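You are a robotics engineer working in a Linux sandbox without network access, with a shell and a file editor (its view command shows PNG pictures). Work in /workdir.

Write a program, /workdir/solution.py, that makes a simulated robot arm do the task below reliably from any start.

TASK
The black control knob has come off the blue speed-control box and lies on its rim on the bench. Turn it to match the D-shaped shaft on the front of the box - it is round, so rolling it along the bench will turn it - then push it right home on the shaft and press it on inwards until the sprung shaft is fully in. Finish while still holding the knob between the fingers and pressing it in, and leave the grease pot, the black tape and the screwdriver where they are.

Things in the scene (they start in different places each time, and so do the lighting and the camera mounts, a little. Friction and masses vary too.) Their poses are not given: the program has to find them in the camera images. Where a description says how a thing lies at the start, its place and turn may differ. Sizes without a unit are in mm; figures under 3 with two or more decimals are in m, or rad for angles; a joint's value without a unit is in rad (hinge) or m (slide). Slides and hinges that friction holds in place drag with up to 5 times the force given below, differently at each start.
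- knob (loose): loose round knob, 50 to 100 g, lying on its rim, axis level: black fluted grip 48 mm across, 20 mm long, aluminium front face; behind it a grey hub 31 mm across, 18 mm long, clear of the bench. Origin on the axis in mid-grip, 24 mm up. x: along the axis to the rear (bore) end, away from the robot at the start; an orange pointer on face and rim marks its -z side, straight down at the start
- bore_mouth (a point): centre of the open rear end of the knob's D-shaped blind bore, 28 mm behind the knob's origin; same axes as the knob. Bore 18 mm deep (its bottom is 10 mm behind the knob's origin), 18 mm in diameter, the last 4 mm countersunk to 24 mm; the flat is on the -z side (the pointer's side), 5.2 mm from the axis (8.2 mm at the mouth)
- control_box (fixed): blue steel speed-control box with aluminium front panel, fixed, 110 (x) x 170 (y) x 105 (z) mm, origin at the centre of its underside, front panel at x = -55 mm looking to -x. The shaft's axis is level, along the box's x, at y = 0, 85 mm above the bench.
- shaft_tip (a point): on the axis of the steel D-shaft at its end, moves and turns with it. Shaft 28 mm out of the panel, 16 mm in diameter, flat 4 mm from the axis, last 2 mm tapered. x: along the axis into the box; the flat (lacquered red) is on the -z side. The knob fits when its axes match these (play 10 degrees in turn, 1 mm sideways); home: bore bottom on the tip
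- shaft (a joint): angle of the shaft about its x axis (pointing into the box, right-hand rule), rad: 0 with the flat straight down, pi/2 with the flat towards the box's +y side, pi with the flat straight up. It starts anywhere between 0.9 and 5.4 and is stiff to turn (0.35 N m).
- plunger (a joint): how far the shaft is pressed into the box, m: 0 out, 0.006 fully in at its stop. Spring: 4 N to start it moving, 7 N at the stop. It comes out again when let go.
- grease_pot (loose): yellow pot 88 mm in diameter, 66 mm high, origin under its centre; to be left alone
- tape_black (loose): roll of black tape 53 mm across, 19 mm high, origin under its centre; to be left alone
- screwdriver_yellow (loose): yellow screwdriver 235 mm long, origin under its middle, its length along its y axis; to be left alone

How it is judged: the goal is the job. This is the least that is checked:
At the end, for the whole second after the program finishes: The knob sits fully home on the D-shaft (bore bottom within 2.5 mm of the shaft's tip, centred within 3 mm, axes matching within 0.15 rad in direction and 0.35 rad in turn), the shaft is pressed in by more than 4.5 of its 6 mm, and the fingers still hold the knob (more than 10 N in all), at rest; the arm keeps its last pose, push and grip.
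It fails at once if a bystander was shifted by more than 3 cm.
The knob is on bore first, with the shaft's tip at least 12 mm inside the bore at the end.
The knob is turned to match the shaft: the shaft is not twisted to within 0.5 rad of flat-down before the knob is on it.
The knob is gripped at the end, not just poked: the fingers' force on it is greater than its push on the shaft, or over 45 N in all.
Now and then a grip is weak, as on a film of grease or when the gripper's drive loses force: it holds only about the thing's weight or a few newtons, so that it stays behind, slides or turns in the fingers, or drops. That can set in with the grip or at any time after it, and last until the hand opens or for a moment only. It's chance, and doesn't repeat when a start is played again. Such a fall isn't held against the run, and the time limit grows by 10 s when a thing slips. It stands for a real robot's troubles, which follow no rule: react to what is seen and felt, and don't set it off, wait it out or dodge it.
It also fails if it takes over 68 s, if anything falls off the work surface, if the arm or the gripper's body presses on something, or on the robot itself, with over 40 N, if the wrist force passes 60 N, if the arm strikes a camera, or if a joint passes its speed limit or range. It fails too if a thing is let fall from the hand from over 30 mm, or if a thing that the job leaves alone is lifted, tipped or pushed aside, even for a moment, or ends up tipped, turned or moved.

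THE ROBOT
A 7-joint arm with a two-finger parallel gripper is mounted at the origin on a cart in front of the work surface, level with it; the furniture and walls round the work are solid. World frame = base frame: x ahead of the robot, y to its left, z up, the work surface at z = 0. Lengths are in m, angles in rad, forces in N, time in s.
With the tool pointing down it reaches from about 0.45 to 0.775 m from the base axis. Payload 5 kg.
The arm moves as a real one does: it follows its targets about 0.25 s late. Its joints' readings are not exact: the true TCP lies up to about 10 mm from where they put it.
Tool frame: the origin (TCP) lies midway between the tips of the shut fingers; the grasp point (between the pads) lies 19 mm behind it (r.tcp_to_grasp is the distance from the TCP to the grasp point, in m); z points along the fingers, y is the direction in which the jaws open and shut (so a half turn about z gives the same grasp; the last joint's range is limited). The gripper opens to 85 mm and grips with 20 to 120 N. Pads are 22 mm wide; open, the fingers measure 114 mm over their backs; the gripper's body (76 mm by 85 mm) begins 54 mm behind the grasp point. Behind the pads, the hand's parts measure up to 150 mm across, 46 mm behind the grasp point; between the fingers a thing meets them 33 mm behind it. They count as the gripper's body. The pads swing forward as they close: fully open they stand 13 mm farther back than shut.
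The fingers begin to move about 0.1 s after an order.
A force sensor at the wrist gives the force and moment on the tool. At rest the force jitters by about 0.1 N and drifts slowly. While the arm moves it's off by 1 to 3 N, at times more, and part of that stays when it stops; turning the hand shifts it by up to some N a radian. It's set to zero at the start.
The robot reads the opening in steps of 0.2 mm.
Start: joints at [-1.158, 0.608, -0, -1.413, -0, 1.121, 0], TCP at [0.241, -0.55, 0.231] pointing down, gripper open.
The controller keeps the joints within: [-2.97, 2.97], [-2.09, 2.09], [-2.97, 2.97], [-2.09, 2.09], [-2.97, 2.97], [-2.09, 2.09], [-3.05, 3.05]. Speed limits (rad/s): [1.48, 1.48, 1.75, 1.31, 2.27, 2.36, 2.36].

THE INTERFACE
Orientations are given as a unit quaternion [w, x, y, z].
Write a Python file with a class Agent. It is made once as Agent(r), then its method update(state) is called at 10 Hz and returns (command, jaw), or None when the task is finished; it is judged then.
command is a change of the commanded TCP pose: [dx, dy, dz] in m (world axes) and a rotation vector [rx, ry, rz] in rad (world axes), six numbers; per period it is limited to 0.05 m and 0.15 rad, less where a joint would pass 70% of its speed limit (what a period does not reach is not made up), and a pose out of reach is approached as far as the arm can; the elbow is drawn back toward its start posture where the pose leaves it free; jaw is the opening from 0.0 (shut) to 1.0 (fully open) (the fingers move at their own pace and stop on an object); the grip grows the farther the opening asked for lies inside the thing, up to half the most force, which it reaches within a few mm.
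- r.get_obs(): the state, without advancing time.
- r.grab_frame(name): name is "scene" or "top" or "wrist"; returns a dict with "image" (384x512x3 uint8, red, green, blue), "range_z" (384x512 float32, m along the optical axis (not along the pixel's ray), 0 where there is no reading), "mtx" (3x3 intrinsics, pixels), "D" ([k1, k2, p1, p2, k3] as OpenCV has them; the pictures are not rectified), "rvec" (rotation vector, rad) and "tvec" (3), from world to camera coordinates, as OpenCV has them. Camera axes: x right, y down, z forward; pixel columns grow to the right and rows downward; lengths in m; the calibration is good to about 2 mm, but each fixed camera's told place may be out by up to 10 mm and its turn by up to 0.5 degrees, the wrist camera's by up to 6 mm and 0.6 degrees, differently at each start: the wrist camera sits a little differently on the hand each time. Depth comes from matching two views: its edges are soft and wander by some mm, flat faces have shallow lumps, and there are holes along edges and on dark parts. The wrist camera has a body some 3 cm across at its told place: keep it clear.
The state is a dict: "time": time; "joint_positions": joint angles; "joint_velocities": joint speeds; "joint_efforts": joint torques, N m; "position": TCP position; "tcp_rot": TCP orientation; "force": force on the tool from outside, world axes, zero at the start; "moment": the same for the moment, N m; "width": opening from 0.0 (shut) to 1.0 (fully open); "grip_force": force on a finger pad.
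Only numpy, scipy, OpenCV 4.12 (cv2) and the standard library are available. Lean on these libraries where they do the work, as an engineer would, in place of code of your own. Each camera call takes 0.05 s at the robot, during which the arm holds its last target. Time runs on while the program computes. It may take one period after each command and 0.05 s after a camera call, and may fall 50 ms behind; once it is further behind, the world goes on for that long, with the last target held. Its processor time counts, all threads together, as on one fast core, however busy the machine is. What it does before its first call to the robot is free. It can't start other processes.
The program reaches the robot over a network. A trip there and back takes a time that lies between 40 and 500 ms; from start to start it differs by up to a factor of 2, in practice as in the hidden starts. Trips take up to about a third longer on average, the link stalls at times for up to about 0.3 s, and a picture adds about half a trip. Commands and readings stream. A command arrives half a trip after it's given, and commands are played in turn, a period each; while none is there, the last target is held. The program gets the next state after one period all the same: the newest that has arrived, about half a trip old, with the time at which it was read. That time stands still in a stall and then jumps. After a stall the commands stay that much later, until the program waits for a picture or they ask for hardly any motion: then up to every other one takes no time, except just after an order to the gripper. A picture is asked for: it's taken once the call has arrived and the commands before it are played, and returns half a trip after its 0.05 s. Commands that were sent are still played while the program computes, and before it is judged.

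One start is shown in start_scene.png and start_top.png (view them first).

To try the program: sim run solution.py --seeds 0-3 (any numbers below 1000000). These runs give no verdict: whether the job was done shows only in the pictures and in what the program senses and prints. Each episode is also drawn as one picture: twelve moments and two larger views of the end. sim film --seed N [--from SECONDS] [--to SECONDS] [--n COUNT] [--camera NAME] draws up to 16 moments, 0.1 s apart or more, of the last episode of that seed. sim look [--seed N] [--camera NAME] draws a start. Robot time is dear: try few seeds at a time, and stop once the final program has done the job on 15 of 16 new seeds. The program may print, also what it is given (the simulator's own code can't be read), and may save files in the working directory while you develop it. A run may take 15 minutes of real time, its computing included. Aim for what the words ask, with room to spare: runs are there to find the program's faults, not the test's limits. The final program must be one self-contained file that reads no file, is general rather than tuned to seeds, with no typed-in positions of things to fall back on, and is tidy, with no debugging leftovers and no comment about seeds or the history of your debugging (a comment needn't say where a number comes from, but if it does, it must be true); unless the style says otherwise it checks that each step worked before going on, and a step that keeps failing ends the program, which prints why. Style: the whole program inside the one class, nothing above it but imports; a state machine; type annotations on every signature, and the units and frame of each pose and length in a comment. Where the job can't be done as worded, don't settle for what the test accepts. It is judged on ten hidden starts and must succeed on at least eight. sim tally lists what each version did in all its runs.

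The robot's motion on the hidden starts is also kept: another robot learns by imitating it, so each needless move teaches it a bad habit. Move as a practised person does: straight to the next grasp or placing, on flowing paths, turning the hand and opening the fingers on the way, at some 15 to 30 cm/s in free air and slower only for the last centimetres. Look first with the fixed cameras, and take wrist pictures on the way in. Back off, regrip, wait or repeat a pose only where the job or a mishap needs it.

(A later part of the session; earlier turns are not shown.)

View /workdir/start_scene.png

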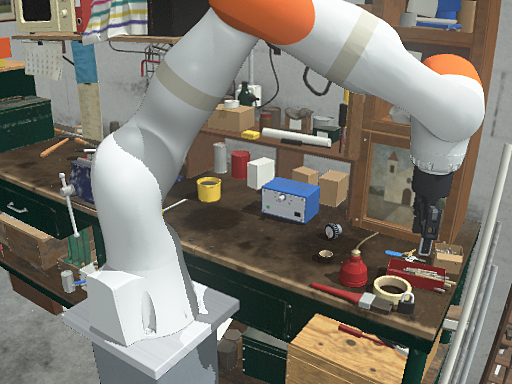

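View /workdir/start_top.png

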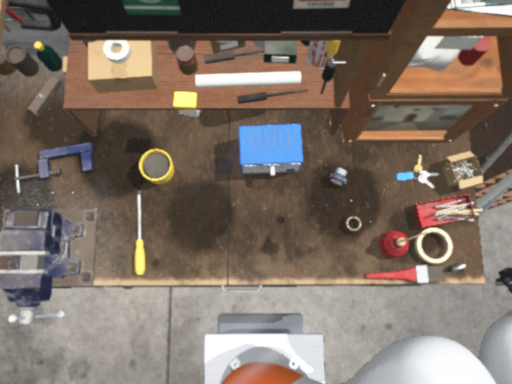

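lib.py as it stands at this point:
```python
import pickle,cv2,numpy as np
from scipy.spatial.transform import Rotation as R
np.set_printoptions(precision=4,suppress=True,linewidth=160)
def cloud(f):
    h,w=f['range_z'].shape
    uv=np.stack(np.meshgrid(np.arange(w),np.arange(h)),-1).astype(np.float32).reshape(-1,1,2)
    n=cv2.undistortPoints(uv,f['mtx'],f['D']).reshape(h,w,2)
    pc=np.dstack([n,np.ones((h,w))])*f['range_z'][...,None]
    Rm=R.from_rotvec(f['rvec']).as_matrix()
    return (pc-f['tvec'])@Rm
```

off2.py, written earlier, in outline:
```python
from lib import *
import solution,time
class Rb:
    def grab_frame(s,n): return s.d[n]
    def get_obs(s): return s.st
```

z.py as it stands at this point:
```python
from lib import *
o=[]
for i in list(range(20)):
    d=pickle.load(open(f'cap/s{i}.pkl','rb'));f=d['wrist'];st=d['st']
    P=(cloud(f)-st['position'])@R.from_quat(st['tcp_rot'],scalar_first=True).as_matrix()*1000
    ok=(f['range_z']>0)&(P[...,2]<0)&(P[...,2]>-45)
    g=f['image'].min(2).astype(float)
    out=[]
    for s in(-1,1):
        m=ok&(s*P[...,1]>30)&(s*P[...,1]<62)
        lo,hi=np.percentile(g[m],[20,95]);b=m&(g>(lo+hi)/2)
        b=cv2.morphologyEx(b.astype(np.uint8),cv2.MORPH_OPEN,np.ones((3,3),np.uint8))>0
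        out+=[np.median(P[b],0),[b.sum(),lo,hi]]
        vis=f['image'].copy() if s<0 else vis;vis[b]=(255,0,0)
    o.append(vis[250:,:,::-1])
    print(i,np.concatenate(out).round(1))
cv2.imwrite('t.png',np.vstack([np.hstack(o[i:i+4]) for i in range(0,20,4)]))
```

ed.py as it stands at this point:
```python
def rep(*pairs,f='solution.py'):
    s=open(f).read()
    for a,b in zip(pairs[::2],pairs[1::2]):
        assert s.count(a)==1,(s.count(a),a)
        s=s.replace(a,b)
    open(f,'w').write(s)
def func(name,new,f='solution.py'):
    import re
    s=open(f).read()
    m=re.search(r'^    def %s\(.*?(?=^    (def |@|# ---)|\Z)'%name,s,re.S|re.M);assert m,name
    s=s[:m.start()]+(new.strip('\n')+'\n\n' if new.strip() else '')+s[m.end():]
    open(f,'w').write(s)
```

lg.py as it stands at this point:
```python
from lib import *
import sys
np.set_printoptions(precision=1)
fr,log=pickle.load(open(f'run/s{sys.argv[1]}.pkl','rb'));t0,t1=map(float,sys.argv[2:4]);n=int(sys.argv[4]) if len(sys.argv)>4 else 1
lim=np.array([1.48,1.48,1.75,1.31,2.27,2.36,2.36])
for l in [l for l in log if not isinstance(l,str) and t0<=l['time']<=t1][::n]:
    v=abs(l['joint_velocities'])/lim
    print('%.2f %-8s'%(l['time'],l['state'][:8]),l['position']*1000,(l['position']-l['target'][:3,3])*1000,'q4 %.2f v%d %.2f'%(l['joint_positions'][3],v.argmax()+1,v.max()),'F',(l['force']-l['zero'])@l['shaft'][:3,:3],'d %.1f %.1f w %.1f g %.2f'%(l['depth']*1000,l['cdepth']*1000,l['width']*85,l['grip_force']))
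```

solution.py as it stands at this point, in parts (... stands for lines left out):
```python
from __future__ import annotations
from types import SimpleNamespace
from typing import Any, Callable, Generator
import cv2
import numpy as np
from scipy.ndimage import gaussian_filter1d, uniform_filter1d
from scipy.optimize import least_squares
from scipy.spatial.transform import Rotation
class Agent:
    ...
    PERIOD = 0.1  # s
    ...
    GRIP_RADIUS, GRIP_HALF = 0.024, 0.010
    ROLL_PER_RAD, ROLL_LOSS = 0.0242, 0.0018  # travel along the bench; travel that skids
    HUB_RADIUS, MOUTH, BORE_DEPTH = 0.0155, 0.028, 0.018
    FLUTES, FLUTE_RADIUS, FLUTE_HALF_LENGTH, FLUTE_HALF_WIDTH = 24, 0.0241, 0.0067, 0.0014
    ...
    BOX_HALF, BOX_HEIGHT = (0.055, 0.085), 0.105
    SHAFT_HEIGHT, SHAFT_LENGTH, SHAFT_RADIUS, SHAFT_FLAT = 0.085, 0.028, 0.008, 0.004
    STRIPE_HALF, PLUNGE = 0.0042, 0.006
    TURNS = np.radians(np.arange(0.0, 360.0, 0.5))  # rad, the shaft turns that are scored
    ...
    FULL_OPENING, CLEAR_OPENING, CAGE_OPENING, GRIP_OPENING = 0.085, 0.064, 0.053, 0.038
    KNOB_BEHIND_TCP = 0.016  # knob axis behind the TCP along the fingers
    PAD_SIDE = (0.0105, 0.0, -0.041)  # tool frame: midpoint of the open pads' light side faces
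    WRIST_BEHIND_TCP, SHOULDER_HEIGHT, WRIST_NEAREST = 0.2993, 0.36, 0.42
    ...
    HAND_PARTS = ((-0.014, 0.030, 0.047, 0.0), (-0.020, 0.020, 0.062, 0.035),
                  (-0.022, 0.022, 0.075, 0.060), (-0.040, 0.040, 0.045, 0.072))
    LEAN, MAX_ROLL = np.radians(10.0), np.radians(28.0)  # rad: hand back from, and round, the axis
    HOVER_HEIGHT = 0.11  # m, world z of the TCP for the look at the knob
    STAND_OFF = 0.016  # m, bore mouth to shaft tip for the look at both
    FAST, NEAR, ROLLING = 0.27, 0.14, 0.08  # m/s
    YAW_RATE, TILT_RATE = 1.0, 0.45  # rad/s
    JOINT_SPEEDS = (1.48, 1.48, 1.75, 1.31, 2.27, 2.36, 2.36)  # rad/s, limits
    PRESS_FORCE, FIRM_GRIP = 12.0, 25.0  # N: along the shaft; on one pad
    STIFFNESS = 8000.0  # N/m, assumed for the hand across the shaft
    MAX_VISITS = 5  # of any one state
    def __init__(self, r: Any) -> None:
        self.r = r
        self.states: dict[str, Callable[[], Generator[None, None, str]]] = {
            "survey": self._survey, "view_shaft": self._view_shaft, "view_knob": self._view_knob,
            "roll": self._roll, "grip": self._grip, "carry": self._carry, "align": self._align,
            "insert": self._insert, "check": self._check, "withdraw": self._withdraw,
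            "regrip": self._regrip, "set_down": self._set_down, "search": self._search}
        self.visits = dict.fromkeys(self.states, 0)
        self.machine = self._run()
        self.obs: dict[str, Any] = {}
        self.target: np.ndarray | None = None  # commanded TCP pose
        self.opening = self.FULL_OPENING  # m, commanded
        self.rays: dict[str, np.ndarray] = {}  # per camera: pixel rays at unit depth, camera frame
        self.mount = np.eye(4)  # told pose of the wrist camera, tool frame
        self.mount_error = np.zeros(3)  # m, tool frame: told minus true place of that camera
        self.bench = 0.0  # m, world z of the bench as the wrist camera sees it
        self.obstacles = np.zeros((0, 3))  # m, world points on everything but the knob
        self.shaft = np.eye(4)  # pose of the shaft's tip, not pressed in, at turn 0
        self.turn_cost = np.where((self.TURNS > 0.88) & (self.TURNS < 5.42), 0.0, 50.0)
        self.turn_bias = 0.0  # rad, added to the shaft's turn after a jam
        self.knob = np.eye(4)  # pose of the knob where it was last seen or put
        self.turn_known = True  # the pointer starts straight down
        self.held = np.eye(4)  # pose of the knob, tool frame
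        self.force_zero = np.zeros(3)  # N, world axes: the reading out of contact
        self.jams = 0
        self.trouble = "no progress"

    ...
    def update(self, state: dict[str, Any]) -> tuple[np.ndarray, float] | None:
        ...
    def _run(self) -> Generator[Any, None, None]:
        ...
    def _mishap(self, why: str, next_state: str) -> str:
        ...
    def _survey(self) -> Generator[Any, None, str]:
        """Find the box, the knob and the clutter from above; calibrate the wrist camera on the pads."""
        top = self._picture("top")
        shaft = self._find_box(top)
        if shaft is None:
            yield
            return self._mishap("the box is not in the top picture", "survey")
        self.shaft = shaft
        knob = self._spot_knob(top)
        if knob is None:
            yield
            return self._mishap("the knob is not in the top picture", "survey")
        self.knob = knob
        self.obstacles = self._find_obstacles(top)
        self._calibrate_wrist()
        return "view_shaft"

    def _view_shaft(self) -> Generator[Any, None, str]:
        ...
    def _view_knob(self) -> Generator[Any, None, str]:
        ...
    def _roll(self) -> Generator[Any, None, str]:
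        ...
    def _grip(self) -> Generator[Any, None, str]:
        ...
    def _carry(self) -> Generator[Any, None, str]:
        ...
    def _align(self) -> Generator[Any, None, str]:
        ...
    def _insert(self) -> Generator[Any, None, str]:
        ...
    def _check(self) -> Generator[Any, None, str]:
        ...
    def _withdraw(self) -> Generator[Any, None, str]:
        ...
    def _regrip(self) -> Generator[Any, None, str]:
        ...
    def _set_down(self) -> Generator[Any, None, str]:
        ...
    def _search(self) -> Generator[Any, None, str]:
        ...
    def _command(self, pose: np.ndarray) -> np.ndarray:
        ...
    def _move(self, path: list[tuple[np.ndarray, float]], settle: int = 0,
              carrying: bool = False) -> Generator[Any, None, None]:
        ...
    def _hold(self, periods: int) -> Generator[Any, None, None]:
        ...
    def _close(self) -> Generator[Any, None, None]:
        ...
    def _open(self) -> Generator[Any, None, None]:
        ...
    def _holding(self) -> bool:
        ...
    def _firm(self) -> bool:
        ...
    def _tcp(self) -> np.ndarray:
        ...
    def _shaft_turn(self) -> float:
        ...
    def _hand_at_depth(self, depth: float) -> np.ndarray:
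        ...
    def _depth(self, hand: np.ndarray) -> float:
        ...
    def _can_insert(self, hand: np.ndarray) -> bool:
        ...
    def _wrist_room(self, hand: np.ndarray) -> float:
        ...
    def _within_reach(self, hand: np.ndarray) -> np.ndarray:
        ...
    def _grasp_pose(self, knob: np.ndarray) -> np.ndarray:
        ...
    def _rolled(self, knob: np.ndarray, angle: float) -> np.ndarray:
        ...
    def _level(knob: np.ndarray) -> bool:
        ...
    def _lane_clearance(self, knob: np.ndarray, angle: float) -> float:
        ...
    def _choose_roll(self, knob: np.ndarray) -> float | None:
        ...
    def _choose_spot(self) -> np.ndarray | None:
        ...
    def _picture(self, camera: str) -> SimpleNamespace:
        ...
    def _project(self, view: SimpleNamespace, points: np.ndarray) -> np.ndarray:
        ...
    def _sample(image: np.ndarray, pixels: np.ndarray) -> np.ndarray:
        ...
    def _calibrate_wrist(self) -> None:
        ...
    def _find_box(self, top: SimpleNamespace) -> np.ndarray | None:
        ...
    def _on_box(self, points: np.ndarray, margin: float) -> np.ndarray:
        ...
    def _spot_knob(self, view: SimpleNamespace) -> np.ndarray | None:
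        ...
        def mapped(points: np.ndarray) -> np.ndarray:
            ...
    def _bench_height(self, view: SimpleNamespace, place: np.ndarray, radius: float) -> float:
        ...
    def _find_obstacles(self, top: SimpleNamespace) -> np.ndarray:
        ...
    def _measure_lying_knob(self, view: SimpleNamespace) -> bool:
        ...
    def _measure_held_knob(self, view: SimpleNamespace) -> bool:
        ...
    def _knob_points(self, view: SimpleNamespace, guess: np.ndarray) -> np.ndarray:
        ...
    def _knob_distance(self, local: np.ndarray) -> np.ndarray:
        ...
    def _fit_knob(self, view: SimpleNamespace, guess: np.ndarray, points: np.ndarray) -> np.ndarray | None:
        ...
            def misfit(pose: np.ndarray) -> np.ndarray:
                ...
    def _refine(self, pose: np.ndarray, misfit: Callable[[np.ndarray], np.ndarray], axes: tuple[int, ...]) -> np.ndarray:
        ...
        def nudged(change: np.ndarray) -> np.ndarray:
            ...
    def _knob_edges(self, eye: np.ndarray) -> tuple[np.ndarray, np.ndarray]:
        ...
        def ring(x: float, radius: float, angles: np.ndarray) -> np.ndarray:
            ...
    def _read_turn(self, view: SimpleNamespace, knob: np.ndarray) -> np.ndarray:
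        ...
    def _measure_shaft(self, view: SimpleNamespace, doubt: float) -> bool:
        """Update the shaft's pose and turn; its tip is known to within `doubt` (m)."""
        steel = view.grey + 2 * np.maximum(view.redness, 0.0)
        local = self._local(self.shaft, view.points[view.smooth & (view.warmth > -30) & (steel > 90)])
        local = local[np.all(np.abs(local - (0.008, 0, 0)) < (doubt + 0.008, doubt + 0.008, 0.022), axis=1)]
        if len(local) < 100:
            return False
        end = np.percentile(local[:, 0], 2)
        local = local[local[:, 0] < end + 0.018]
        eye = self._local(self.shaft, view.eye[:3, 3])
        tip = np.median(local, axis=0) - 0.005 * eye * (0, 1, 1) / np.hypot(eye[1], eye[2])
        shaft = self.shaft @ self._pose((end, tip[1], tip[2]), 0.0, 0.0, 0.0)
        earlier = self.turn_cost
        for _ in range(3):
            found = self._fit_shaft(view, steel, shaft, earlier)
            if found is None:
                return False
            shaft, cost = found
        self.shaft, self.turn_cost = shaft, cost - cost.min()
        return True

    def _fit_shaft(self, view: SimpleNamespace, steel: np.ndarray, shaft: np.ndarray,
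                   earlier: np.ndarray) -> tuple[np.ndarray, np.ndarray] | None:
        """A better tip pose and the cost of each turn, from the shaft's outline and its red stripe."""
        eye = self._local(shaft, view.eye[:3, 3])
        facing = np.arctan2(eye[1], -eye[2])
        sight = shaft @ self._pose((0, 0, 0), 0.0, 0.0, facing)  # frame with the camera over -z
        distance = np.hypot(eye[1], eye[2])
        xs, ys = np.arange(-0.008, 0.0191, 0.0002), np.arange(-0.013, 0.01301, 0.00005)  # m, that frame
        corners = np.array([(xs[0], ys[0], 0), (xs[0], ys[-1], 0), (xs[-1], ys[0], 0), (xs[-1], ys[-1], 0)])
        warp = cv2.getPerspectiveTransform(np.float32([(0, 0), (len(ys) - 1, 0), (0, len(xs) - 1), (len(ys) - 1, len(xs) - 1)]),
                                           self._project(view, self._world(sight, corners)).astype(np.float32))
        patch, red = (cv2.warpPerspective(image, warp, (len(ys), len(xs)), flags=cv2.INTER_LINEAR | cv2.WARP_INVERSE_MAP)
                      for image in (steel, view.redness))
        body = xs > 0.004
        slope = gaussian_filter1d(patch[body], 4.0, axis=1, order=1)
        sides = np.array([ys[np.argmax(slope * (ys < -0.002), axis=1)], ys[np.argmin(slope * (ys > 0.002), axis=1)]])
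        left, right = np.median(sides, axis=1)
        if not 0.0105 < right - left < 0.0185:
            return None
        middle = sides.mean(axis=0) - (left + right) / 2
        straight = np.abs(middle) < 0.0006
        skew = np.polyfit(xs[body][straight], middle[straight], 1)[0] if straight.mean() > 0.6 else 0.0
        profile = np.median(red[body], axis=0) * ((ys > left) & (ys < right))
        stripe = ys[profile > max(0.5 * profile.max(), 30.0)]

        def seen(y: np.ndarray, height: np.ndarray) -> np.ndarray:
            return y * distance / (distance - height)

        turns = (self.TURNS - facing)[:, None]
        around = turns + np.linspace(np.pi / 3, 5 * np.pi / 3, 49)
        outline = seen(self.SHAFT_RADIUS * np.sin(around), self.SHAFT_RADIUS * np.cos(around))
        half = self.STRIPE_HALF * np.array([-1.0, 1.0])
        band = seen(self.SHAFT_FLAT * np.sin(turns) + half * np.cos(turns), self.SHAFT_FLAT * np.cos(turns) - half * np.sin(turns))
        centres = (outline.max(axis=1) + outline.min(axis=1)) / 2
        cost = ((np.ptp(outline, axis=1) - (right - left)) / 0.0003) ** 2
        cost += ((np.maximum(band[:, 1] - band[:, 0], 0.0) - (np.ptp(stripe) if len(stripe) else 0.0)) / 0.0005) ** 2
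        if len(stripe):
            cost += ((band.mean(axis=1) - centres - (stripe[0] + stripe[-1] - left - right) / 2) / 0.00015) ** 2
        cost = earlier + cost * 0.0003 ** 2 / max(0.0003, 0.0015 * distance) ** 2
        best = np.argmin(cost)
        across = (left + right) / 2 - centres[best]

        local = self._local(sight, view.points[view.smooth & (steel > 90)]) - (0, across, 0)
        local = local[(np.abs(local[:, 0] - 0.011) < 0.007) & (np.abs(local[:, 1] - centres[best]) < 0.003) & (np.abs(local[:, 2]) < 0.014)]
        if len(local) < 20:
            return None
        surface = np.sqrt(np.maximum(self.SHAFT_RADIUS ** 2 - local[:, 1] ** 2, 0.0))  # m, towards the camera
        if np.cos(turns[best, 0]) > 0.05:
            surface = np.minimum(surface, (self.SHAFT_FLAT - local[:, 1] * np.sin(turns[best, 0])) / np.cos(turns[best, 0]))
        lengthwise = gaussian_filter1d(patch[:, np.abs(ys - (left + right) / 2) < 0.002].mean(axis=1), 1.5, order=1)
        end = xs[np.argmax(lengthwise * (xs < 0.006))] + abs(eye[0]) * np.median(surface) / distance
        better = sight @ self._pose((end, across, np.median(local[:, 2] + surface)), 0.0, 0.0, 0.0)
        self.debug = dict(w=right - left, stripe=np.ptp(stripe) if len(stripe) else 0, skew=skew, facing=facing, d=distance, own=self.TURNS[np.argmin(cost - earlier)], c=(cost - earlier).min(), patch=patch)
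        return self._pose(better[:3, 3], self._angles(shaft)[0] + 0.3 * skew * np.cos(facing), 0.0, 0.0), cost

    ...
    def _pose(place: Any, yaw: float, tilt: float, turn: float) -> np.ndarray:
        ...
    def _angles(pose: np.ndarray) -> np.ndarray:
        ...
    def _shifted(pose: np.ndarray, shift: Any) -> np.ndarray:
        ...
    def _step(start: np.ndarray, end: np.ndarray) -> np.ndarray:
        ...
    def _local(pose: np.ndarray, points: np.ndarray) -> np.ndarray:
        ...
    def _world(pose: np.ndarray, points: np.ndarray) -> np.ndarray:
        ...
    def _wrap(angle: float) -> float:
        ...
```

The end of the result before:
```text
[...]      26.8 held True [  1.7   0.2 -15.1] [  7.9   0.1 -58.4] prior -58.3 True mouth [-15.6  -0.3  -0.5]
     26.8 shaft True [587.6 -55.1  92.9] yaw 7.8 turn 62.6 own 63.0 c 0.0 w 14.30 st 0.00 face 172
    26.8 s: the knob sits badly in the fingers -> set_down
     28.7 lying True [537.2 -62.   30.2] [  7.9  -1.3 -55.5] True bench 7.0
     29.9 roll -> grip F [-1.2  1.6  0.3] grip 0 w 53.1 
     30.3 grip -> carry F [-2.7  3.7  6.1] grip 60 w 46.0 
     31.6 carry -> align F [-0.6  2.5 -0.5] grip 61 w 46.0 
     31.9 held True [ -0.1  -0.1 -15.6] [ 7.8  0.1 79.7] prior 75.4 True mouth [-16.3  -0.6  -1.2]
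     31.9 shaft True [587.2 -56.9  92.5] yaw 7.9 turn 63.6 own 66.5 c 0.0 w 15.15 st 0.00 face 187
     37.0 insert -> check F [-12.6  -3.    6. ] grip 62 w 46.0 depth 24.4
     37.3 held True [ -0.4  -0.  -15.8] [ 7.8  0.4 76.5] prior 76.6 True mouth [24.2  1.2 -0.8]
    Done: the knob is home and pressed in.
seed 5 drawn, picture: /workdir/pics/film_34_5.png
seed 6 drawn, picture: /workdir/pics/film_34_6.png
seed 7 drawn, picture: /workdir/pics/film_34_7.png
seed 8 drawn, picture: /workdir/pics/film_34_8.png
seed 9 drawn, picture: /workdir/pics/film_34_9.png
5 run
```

```bash
cd /workdir; cat > off3.py <<'E'
from lib import *
import solution,sys,glob,re
from off2 import Rb
def load(fr):
    r=Rb();r.d={fr['cam']:fr['f']};r.st=fr['st'];a=solution.Agent(r)
    for k,v in fr['mem'].items(): setattr(a,k,v.copy() if hasattr(v,'copy') else v)
    return a,a._picture(fr['cam'])
if __name__=='__main__':
  o=[]
  for s in map(int,sys.argv[1:]):
    frames,log=pickle.load(open(f'run/s{s}.pkl','rb'))
    for name in('view_shaft','align'):
        fr=[f for f in frames if f['state']==name][0];a,v=load(fr)
        ok=a._measure_shaft(v,.025 if name=='view_shaft' else .008);g=a.debug
        print(s,name,ok,a.shaft[:3,3]*1000,'turn %.1f own %.1f c %.1f w %.2f st %.2f yaw %.1f'%(np.degrees(a._shaft_turn()),np.degrees(g['own']),g['c'],g['w']*1000,g['stripe']*1000,np.degrees(a._angles(a.shaft)[0])))
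        c=a._project(v,(a.shaft@[.012,0,0,1])[None,:3])[0];n=70 if name=='view_shaft' else 120
        im=cv2.resize(cv2.getRectSubPix(fr['f']['image'],(n,n),tuple(map(float,c)))[...,::-1],(320,320),interpolation=cv2.INTER_CUBIC)
        cv2.putText(im,str(s),(5,20),0,.7,(0,255,255),2)
        pr=np.median(g['patch'][60:],0);cv2.polylines(im,[np.c_[np.linspace(0,319,len(pr)),319-np.clip(pr,0,400)*.4].astype(np.int32)],False,(0,255,0));o.append(im)
  while len(o)%6:o.append(o[0]*0)
  cv2.imwrite('t.png',np.vstack([np.hstack(o[i:i+6]) for i in range(0,len(o),6)]))
E
python3 off3.py 1 2 3 4 5 6 7 8 9
```

View /workdir/t.png

```text
1 view_shaft True [569.8208  67.258   90.6454] turn 194.0 own 194.0 c 2.1 w 16.40 st 6.80 yaw 13.0
1 align True [570.4876  71.7637  92.7619] turn 192.9 own 192.0 c 0.1 w 16.10 st 8.50 yaw 13.0
2 view_shaft True [557.6729 -28.1781  88.3507] turn 115.0 own 339.5 c 0.0 w 14.45 st 0.00 yaw -11.7
2 align True [558.412  -23.8382  91.1753] turn 121.7 own 123.0 c 1.2 w 15.50 st 4.95 yaw -12.0
3 view_shaft True [545.3271 -62.1471  90.8389] turn 243.9 own 243.5 c 3.2 w 16.60 st 8.45 yaw 2.9
3 align True [547.2367 -57.3929  92.2532] turn 241.9 own 241.0 c 0.7 w 14.45 st 3.50 yaw 2.4
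4 view_shaft True [590.1715  15.1351  90.6272] turn 276.5 own 276.5 c 6.2 w 16.15 st 6.35 yaw -11.5
4 align True [591.9424  20.0981  91.8808] turn 277.2 own 278.5 c 0.0 w 13.45 st 0.00 yaw -11.8
5 view_shaft True [583.4801  65.2803  90.1046] turn 72.3 own 61.5 c 0.7 w 16.30 st 0.00 yaw -6.2
5 align True [583.6127  70.9197  91.9696] turn 62.9 own 63.5 c 0.0 w 14.70 st 0.00 yaw -6.4
6 view_shaft True [568.0904 -31.5353  90.1583] turn 228.8 own 228.5 c 0.8 w 16.30 st 8.55 yaw -2.8
6 align True [570.3218 -27.006   91.806 ] turn 227.3 own 226.5 c 0.9 w 15.45 st 5.60 yaw -3.2
7 view_shaft True [573.5349  86.443   90.7369] turn 258.7 own 259.0 c 3.5 w 16.45 st 8.05 yaw -7.5
7 align True [574.7618  92.2875  92.4705] turn 258.1 own 258.0 c 1.4 w 13.05 st 1.70 yaw -7.8
8 view_shaft True [560.5741  80.8091  89.4396] turn 71.2 own 52.5 c 4.1 w 16.70 st 0.00 yaw 8.0
8 align True [560.3625  85.6603  92.2265] turn 77.0 own 280.0 c 0.0 w 13.55 st 0.00 yaw 7.8
9 view_shaft True [586.7944 -57.8599  92.3465] turn 124.5 own 332.5 c 0.0 w 13.70 st 0.00 yaw 9.1
9 align True [587.6917 -56.5757  92.8695] turn 305.2 own 285.5 c 0.0 w 14.50 st 0.00 yaw 8.3
```

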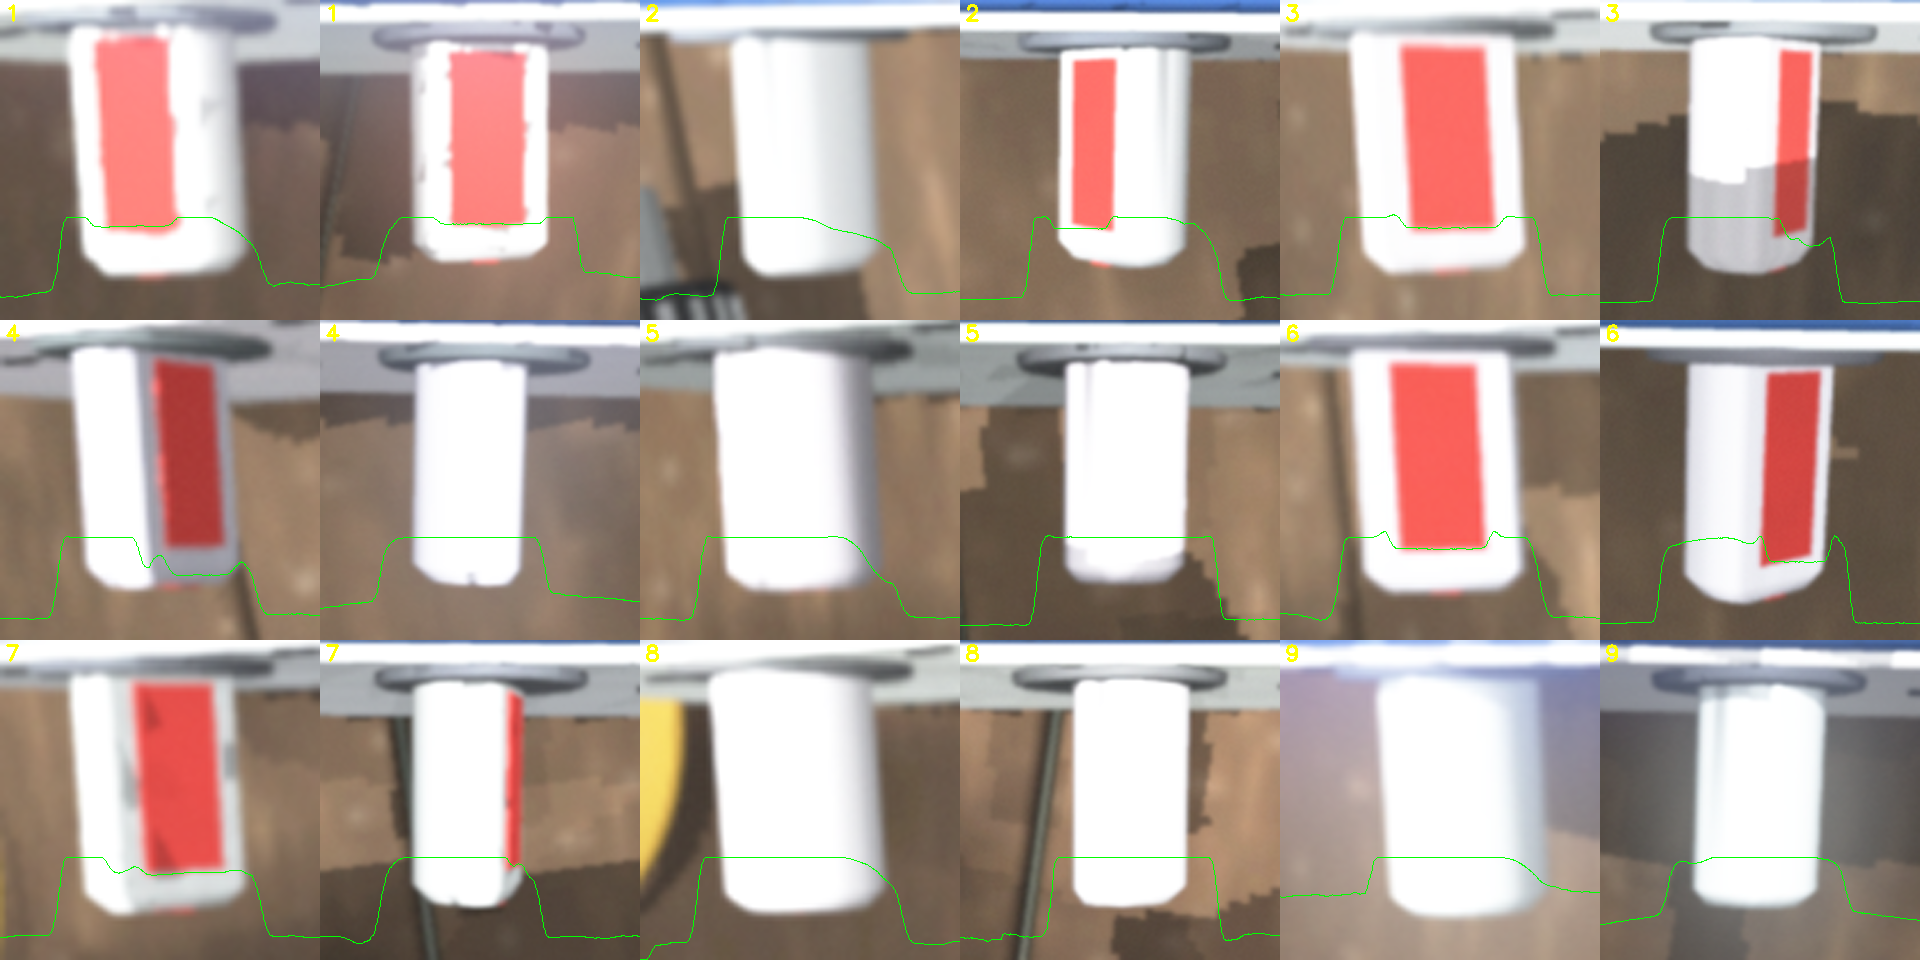

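```bash
cd /workdir; cat > z.py <<'E'
from off3 import *
o=[]
for s in (1,2,4,5,8,9):
    frames,log=pickle.load(open(f'run/s{s}.pkl','rb'))
    fr=[f for f in frames if f['state']=='view_shaft'][0];a,v=load(fr);a._measure_shaft(v,.025)
    e=a._local(a.shaft,v.eye[:3,3]);S=a.shaft@a._pose((0,0,0),0,0,np.arctan2(e[1],-e[2]))
    y,x=np.meshgrid(np.linspace(-.013,.013,600),np.linspace(.004,.018,30));px=a._project(v,a._world(S,np.dstack([x,y,0*x])))
    p=a._sample(v.rgb,px).mean(0);im=np.zeros((500,600,3),np.uint8)
    for d,c in((p[:,0],(0,0,255)),(p[:,1],(0,255,0)),(p[:,2],(255,100,0)),(100+2*(p[:,2]-p[:,0]),(0,255,255)),(100+40*gaussian_filter1d(2*np.minimum(p[:,0],p[:,2])-np.maximum(p[:,0],p[:,2]),4,order=1),(255,255,255))):
        cv2.polylines(im,[np.c_[np.arange(600),480-d*1.7].astype(np.int32)],False,c)
    for yy in(-8,8): cv2.line(im,(int(300+yy*600/26),0),(int(300+yy*600/26),500),(90,90,90))
    o.append(im)
cv2.imwrite('t.png',np.vstack([np.hstack(o[:3]),np.hstack(o[3:])]))
E
sed -i '1a from scipy.ndimage import gaussian_filter1d' z.py; python3 z.py
```

View /workdir/t.png

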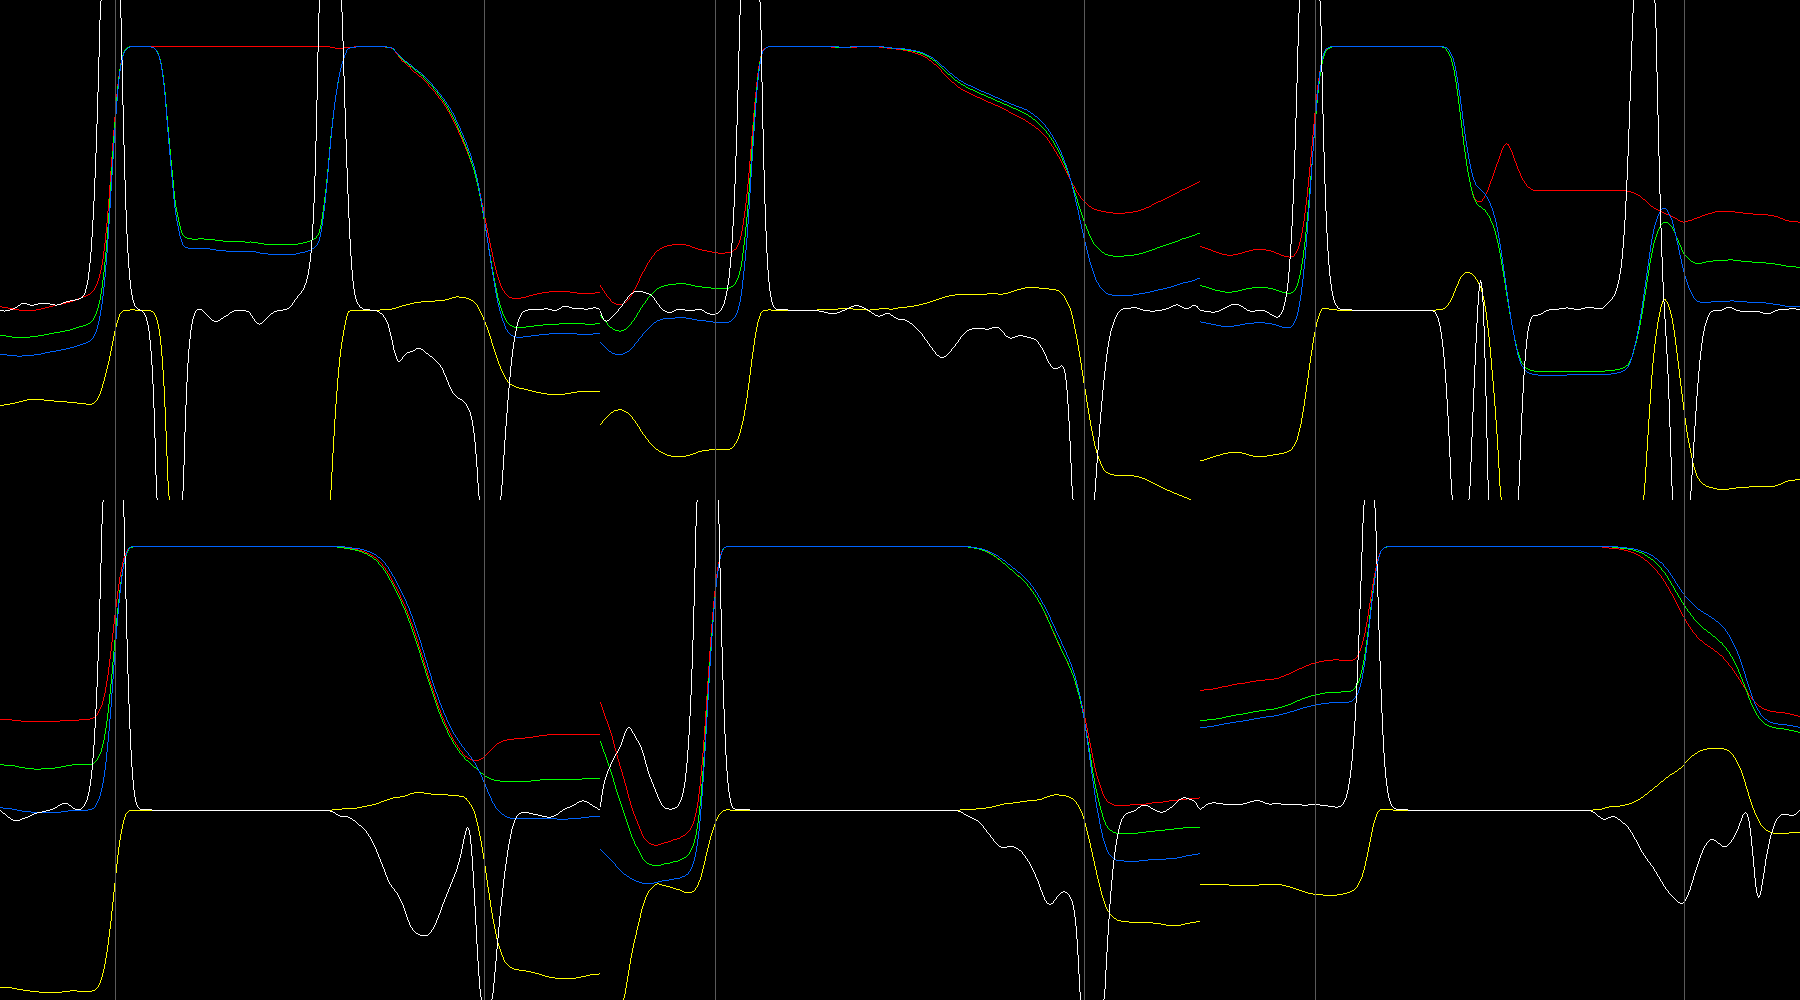

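```bash
cd /workdir; python3 - <<'E'
from ed import *
rep('''        steel = view.grey + 2 * np.maximum(view.redness, 0.0)
        local = self._local(self.shaft, view.points[view.smooth & (view.warmth > -30) & (steel > 90)])
''','''        steel = view.rgb[..., 2] - 3 * view.warmth + 4 * np.maximum(view.redness, 0.0)  # high on steel and lacquer
        local = self._local(self.shaft, view.points[view.smooth & (view.warmth > -30) & (steel > 90)])
''',
'''        cost = ((np.ptp(outline, axis=1) - (right - left)) / 0.0003) ** 2
''','''        width = right - left - 0.0014 * distance  # bright steel spreads by about 0.6 pixel
        cost = 4 * np.log1p(((np.ptp(outline, axis=1) - width) / 0.0003) ** 2 / 3)
''',
"        cost = earlier + cost * 0.0003 ** 2 / max(0.0003, 0.0015 * distance) ** 2\n","        cost = earlier + cost * min(1.0, 0.16 / distance) ** 2\n",
"dict(w=right - left,","dict(w=width,")
E
python3 off3.py 1 2 3 4 5 6 7 8 9; python3 lg.py 9 20 25.5 2; python3 lg.py 8 7.3 10
```

```text
1 view_shaft True [569.8225  67.2582  90.6229] turn 193.6 own 193.5 c 0.2 w 16.10 st 6.85 yaw 13.2
1 align True [570.4809  71.7879  92.7675] turn 193.1 own 192.5 c 0.3 w 15.91 st 8.55 yaw 13.0
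2 view_shaft True [557.6923 -28.0671  88.5308] turn 114.5 own 119.5 c 0.0 w 14.14 st 0.00 yaw -11.7
2 align True [558.2167 -23.7973  91.1696] turn 121.4 own 122.5 c 0.3 w 15.31 st 4.95 yaw -12.0
3 view_shaft True [545.3277 -62.1463  90.8396] turn 243.9 own 244.0 c 0.6 w 16.29 st 8.45 yaw 2.9
3 align True [547.2396 -57.4138  92.2587] turn 242.0 own 241.0 c 0.3 w 14.32 st 3.50 yaw 2.4
4 view_shaft True [590.3929  15.1726  90.5858] turn 277.6 own 277.5 c 2.9 w 15.83 st 6.35 yaw -11.5
4 align True [591.9256  20.0135  91.9195] turn 276.2 own 80.0 c 0.0 w 13.16 st 0.00 yaw -11.8
5 view_shaft True [583.4785  65.279   90.1062] turn 78.0 own 12.5 c 0.0 w 15.98 st 0.00 yaw -6.1
5 align True [583.6237  71.0239  91.975 ] turn 64.8 own 289.5 c 0.0 w 14.56 st 0.00 yaw -6.4
6 view_shaft True [568.086  -31.5587  90.1424] turn 228.8 own 229.0 c 0.0 w 15.99 st 8.55 yaw -2.7
6 align True [570.3237 -27.0327  91.7887] turn 227.5 own 227.0 c 0.7 w 15.23 st 5.60 yaw -3.2
7 view_shaft True [573.5295  86.4382  90.7421] turn 258.7 own 259.0 c 1.3 w 16.09 st 8.10 yaw -7.5
7 align True [574.5589  92.2891  92.4799] turn 258.5 own 258.5 c 1.3 w 12.86 st 1.70 yaw -7.9
8 view_shaft True [560.5825  80.8337  89.4528] turn 74.6 own 17.5 c 1.0 w 16.43 st 0.00 yaw 8.0
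8 align True [560.3494  85.7546  92.2294] turn 78.0 own 78.5 c 0.0 w 13.41 st 0.00 yaw 7.7
9 view_shaft True [587.0247 -59.5099  90.4977] turn 74.3 own 15.5 c 0.0 w 16.04 st 0.00 yaw 9.2
9 align True [587.5001 -56.5063  92.856 ] turn 307.2 own 287.5 c 0.0 w 14.66 st 0.00 yaw 8.2
20.07 insert   [553.3 -61.7  77.3] [-10.3  -1.4  -0.5] q4 -1.80 v1 0.10 F [ 0.2 -0.  -0.1] d -7.4 3.0 w 46.0 g 61.42
20.29 insert   [557.5 -61.2  77.6] [-6.1 -0.8 -0.2] q4 -1.79 v4 0.04 F [-0.1 -0.   0. ] d -3.2 3.0 w 46.0 g 61.42
20.48 insert   [561.1 -60.7  77.7] [-6.  -0.8 -0.1] q4 -1.78 v4 0.04 F [ 0.1 -0.3 -0.1] d 0.5 6.5 w 46.0 g 61.42
20.69 insert   [563.1 -60.4  77.7] [-5.9 -0.8 -0.1] q4 -1.77 v4 0.02 F [-0.1 -0.5 -0.2] d 2.5 8.5 w 46.0 g 61.42
20.86 insert   [564.7 -60.2  77.7] [-5.2 -0.7 -0.1] q4 -1.77 v4 0.03 F [-3.5 -1.  -0.1] d 4.1 9.4 w 46.0 g 61.47
21.09 insert   [567.2 -59.9  77.5] [-2.7 -0.5 -0.3] q4 -1.76 v4 0.02 F [-5.1 -1.6 -0.3] d 6.6 9.4 w 46.0 g 61.46
21.28 insert   [568.4 -59.8  77.5] [-1.5 -0.3 -0.3] q4 -1.75 v4 0.01 F [-5.8 -1.8 -0. ] d 7.8 9.4 w 46.0 g 61.45
21.48 insert   [569.1 -59.7  77.5] [-1.4 -0.3 -0.3] q4 -1.75 v3 0.00 F [-5.8 -2.  -0.2] d 8.5 9.9 w 46.0 g 61.45
21.69 insert   [569.2 -59.7  77.5] [-1.4 -0.3 -0.3] q4 -1.75 v4 0.00 F [-6.2 -2.  -0.3] d 8.7 10.1 w 46.0 g 61.45
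21.89 insert   [569.5 -59.7  77.5] [-1.4 -0.3 -0.3] q4 -1.75 v4 0.01 F [-6.  -1.9 -0.3] d 9.0 10.4 w 46.0 g 61.44
22.09 insert   [569.8 -59.6  77.5] [-1.4 -0.3 -0.3] q4 -1.75 v5 0.00 F [-6.4 -2.  -0.4] d 9.3 10.7 w 46.0 g 61.44
22.29 insert   [570.  -59.6  77.5] [-1.4 -0.3 -0.3] q4 -1.75 v4 0.00 F [-6.6 -2.5 -0.4] d 9.5 10.9 w 46.0 g 61.44
22.48 insert   [570.3 -59.6  77.5] [-1.4 -0.3 -0.3] q4 -1.75 v4 0.00 F [-6.8 -2.3 -0.3] d 9.7 11.1 w 46.0 g 61.44
22.68 insert   [570.6 -59.5  77.5] [-1.4 -0.3 -0.3] q4 -1.75 v4 0.01 F [-6.6 -2.3 -0.3] d 10.0 11.4 w 46.0 g 61.44
22.89 insert   [570.8 -59.5  77.5] [-1.4 -0.3 -0.3] q4 -1.75 v4 0.00 F [-6.9 -2.3 -0.3] d 10.3 11.7 w 46.0 g 61.44
23.09 insert   [571.  -59.4  77.5] [-1.4 -0.   0. ] q4 -1.74 v2 0.00 F [-7.4 -2.6 -0.1] d 10.5 11.9 w 46.0 g 61.44
23.27 insert   [571.3 -59.4  77.5] [-1.4 -0.1 -0. ] q4 -1.74 v5 0.00 F [-7.1 -2.3 -0.2] d 10.7 12.1 w 46.0 g 61.44
23.49 insert   [571.5 -59.6  77.3] [-1.4 -0.1 -0.1] q4 -1.74 v2 0.00 F [-7.  -2.5  0.3] d 11.0 12.3 w 46.0 g 61.43
23.68 insert   [571.7 -59.6  77.2] [-1.4 -0.2 -0.3] q4 -1.74 v2 0.00 F [-6.8 -2.4 -0.3] d 11.2 12.5 w 46.0 g 61.42
23.88 insert   [572.  -59.7  77.1] [-1.4 -0.3 -0.3] q4 -1.74 v6 0.00 F [-7.2 -2.3 -0.2] d 11.4 12.8 w 46.0 g 61.43
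24.09 insert   [572.2 -59.7  77.1] [-1.4 -0.3 -0.3] q4 -1.74 v4 0.00 F [-7.4 -2.3 -0.4] d 11.6 13.0 w 46.0 g 61.43
24.28 insert   [572.3 -59.6  77. ] [-1.6 -0.3 -0.4] q4 -1.74 v4 0.00 F [-8.6 -2.2  0.1] d 11.7 13.3 w 46.0 g 61.44
24.48 insert   [572.4 -59.6  77. ] [-1.8 -0.4 -0.4] q4 -1.74 v4 0.00 F [-9.6 -2.3 -0.1] d 11.9 13.6 w 46.0 g 61.44
24.69 insert   [572.6 -59.5  77. ] [-2.  -0.3 -0.5] q4 -1.74 v4 0.00 F [-10.9  -2.3   0.3] d 12.0 14.0 w 46.0 g 61.45
24.89 check    [572.7 -59.6  76.9] [-2.  -0.4 -0.5] q4 -1.74 v3 0.00 F [-12.6  -2.3   0.8] d 12.5 14.1 w 46.0 g 61.46
25.39 withdraw [573.2 -59.5  76.8] [ 3.4  0.4 -0.6] q4 -1.74 v4 0.00 F [-15.1  -1.8   1.8] d 12.6 9.1 w 46.0 g 61.48
7.36 grip     [502.5 -73.7  14.3] [ 0.2  0.7 -0.7] q4 -1.95 v1 0.01 F [ 3.5 -0.5  0.3] d -54.1 -54.3 w 53.1 g 0.00
7.47 grip     [502.5 -74.   14.3] [ 0.2  0.3 -0.7] q4 -1.95 v1 0.00 F [4.  0.7 0.8] d -54.1 -54.3 w 52.4 g 0.45
7.57 carry    [502.5 -74.2  14.6] [ 0.2  0.2 -3.1] q4 -1.95 v2 0.00 F [1.6 1.6 7.4] d -54.1 -54.3 w 46.0 g 60.15
7.67 carry    [502.5 -74.2  14.8] [ 0.  -0.7 -8.2] q4 -1.95 v7 0.00 F [ 3.6 -0.1  0.7] d -54.2 -54.1 w 46.0 g 61.19
7.77 carry    [502.4 -74.3  14.9] [ -0.6  -5.5 -14.1] q4 -1.95 v2 0.01 F [ 3.7 -0.2  0. ] d -54.3 -52.9 w 46.0 g 61.34
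7.86 carry    [502.3 -74.3  15.9] [ -1.7 -14.1 -20.1] q4 -1.95 v2 0.03 F [ 3.4 -0.4 -0.5] d -54.3 -50.6 w 47.2 g 12.40
7.97 carry    [502.4 -73.9  18.7] [ -3.  -26.1 -25. ] q4 -1.96 v2 0.06 F [ 3.4 -0.9 -0.5] d -54.2 -47.4 w 47.2 g 11.46
8.07 carry    [502.6 -72.   22.9] [ -4.6 -40.6 -26.7] q4 -1.96 v2 0.08 F [ 3.7 -0.8 -0.9] d -53.7 -43.2 w 47.2 g 11.44
8.17 carry    [503.2 -67.3  28.4] [ -6.3 -55.3 -25.6] q4 -1.96 v1 0.10 F [ 2.7 -1.6  0. ] d -52.4 -38.2 w 47.2 g 11.43
8.27 carry    [504.3 -59.4  34.8] [ -7.5 -66.7 -23.6] q4 -1.96 v1 0.15 F [ 3.5 -1.4 -0.2] d -50.3 -33.3 w 47.2 g 11.43
8.37 carry    [505.7 -48.1  41.2] [ -8.2 -74.8 -21.6] q4 -1.96 v1 0.20 F [ 3.3 -0.7 -0.8] d -47.2 -28.3 w 47.2 g 11.43
8.47 carry    [507.5 -33.8  46.8] [ -8.4 -78.  -19.9] q4 -1.96 v1 0.24 F [ 4.4 -0.7 -0.9] d -43.3 -23.9 w 47.2 g 11.43
8.57 carry    [509.5 -17.1  51.8] [ -7.9 -74.8 -18. ] q4 -1.95 v1 0.27 F [ 3.1 -0.8 -0.8] d -38.9 -20.4 w 47.2 g 11.43
8.67 carry    [511.8   1.   56.4] [ -6.8 -66.4 -15.5] q4 -1.94 v1 0.27 F [ 4.3 -0.2 -0.9] d -34.2 -18.0 w 47.2 g 11.44
8.77 carry    [513.8  19.1  60.7] [ -5.4 -54.1 -12.5] q4 -1.93 v1 0.25 F [ 4.2  0.6 -0.4] d -29.5 -16.5 w 47.2 g 11.44
8.87 carry    [515.7  35.6  64.6] [ -3.8 -39.4  -9. ] q4 -1.93 v1 0.22 F [ 5.1  0.7 -0.7] d -25.3 -16.0 w 47.2 g 11.44
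8.97 carry    [517.1  49.6  67.8] [ -2.3 -25.4  -5.8] q4 -1.92 v1 0.17 F [ 5.4  0.  -0.1] d -21.9 -16.0 w 47.2 g 11.44
9.07 carry    [518.2  60.3  70.2] [ -1.3 -14.7  -3.4] q4 -1.91 v1 0.12 F [4.6 0.3 0.3] d -19.4 -16.0 w 47.2 g 11.44
9.17 carry    [518.8  67.4  71.8] [-0.7 -7.7 -1.8] q4 -1.90 v1 0.08 F [4.1 0.1 0.1] d -17.7 -16.0 w 47.2 g 11.44
9.27 carry    [519.2  71.4  72.8] [-0.3 -3.7 -0.8] q4 -1.90 v1 0.04 F [ 3.9  0.5 -0.3] d -16.8 -16.0 w 47.2 g 11.44
9.37 set_down [519.3  73.3  73.2] [ 0.6 -2.2  4.1] q4 -1.90 v1 0.02 F [ 4.3 -0.3 -0.1] d -16.2 -16.9 w 47.2 g 11.44
9.66 set_down [519.5  74.9  73.6] [ 2.3 -1.7 13.7] q4 -1.90 v1 0.00 F [ 3.8 -0.2 -0.5] d -16.2 -18.2 w 47.2 g 11.44
9.76 set_down [519.5  75.   73.4] [ 4.5 -3.  26.6] q4 -1.90 v2 0.01 F [ 4.1 -0.1  0.1] d -16.2 -20.2 w 47.2 g 11.44
9.86 set_down [519.2  75.2  71.7] [ 5.6 -3.6 34.7] q4 -1.90 v2 0.04 F [ 4.3 -0.5  0.5] d -16.4 -21.4 w 47.2 g 11.44
9.96 set_down [518.5  75.8  67.1] [ 5.5 -3.5 36.6] q4 -1.90 v2 0.08 F [ 4.7 -0.3  0.8] d -17.0 -22.0 w 47.2 g 11.44
```

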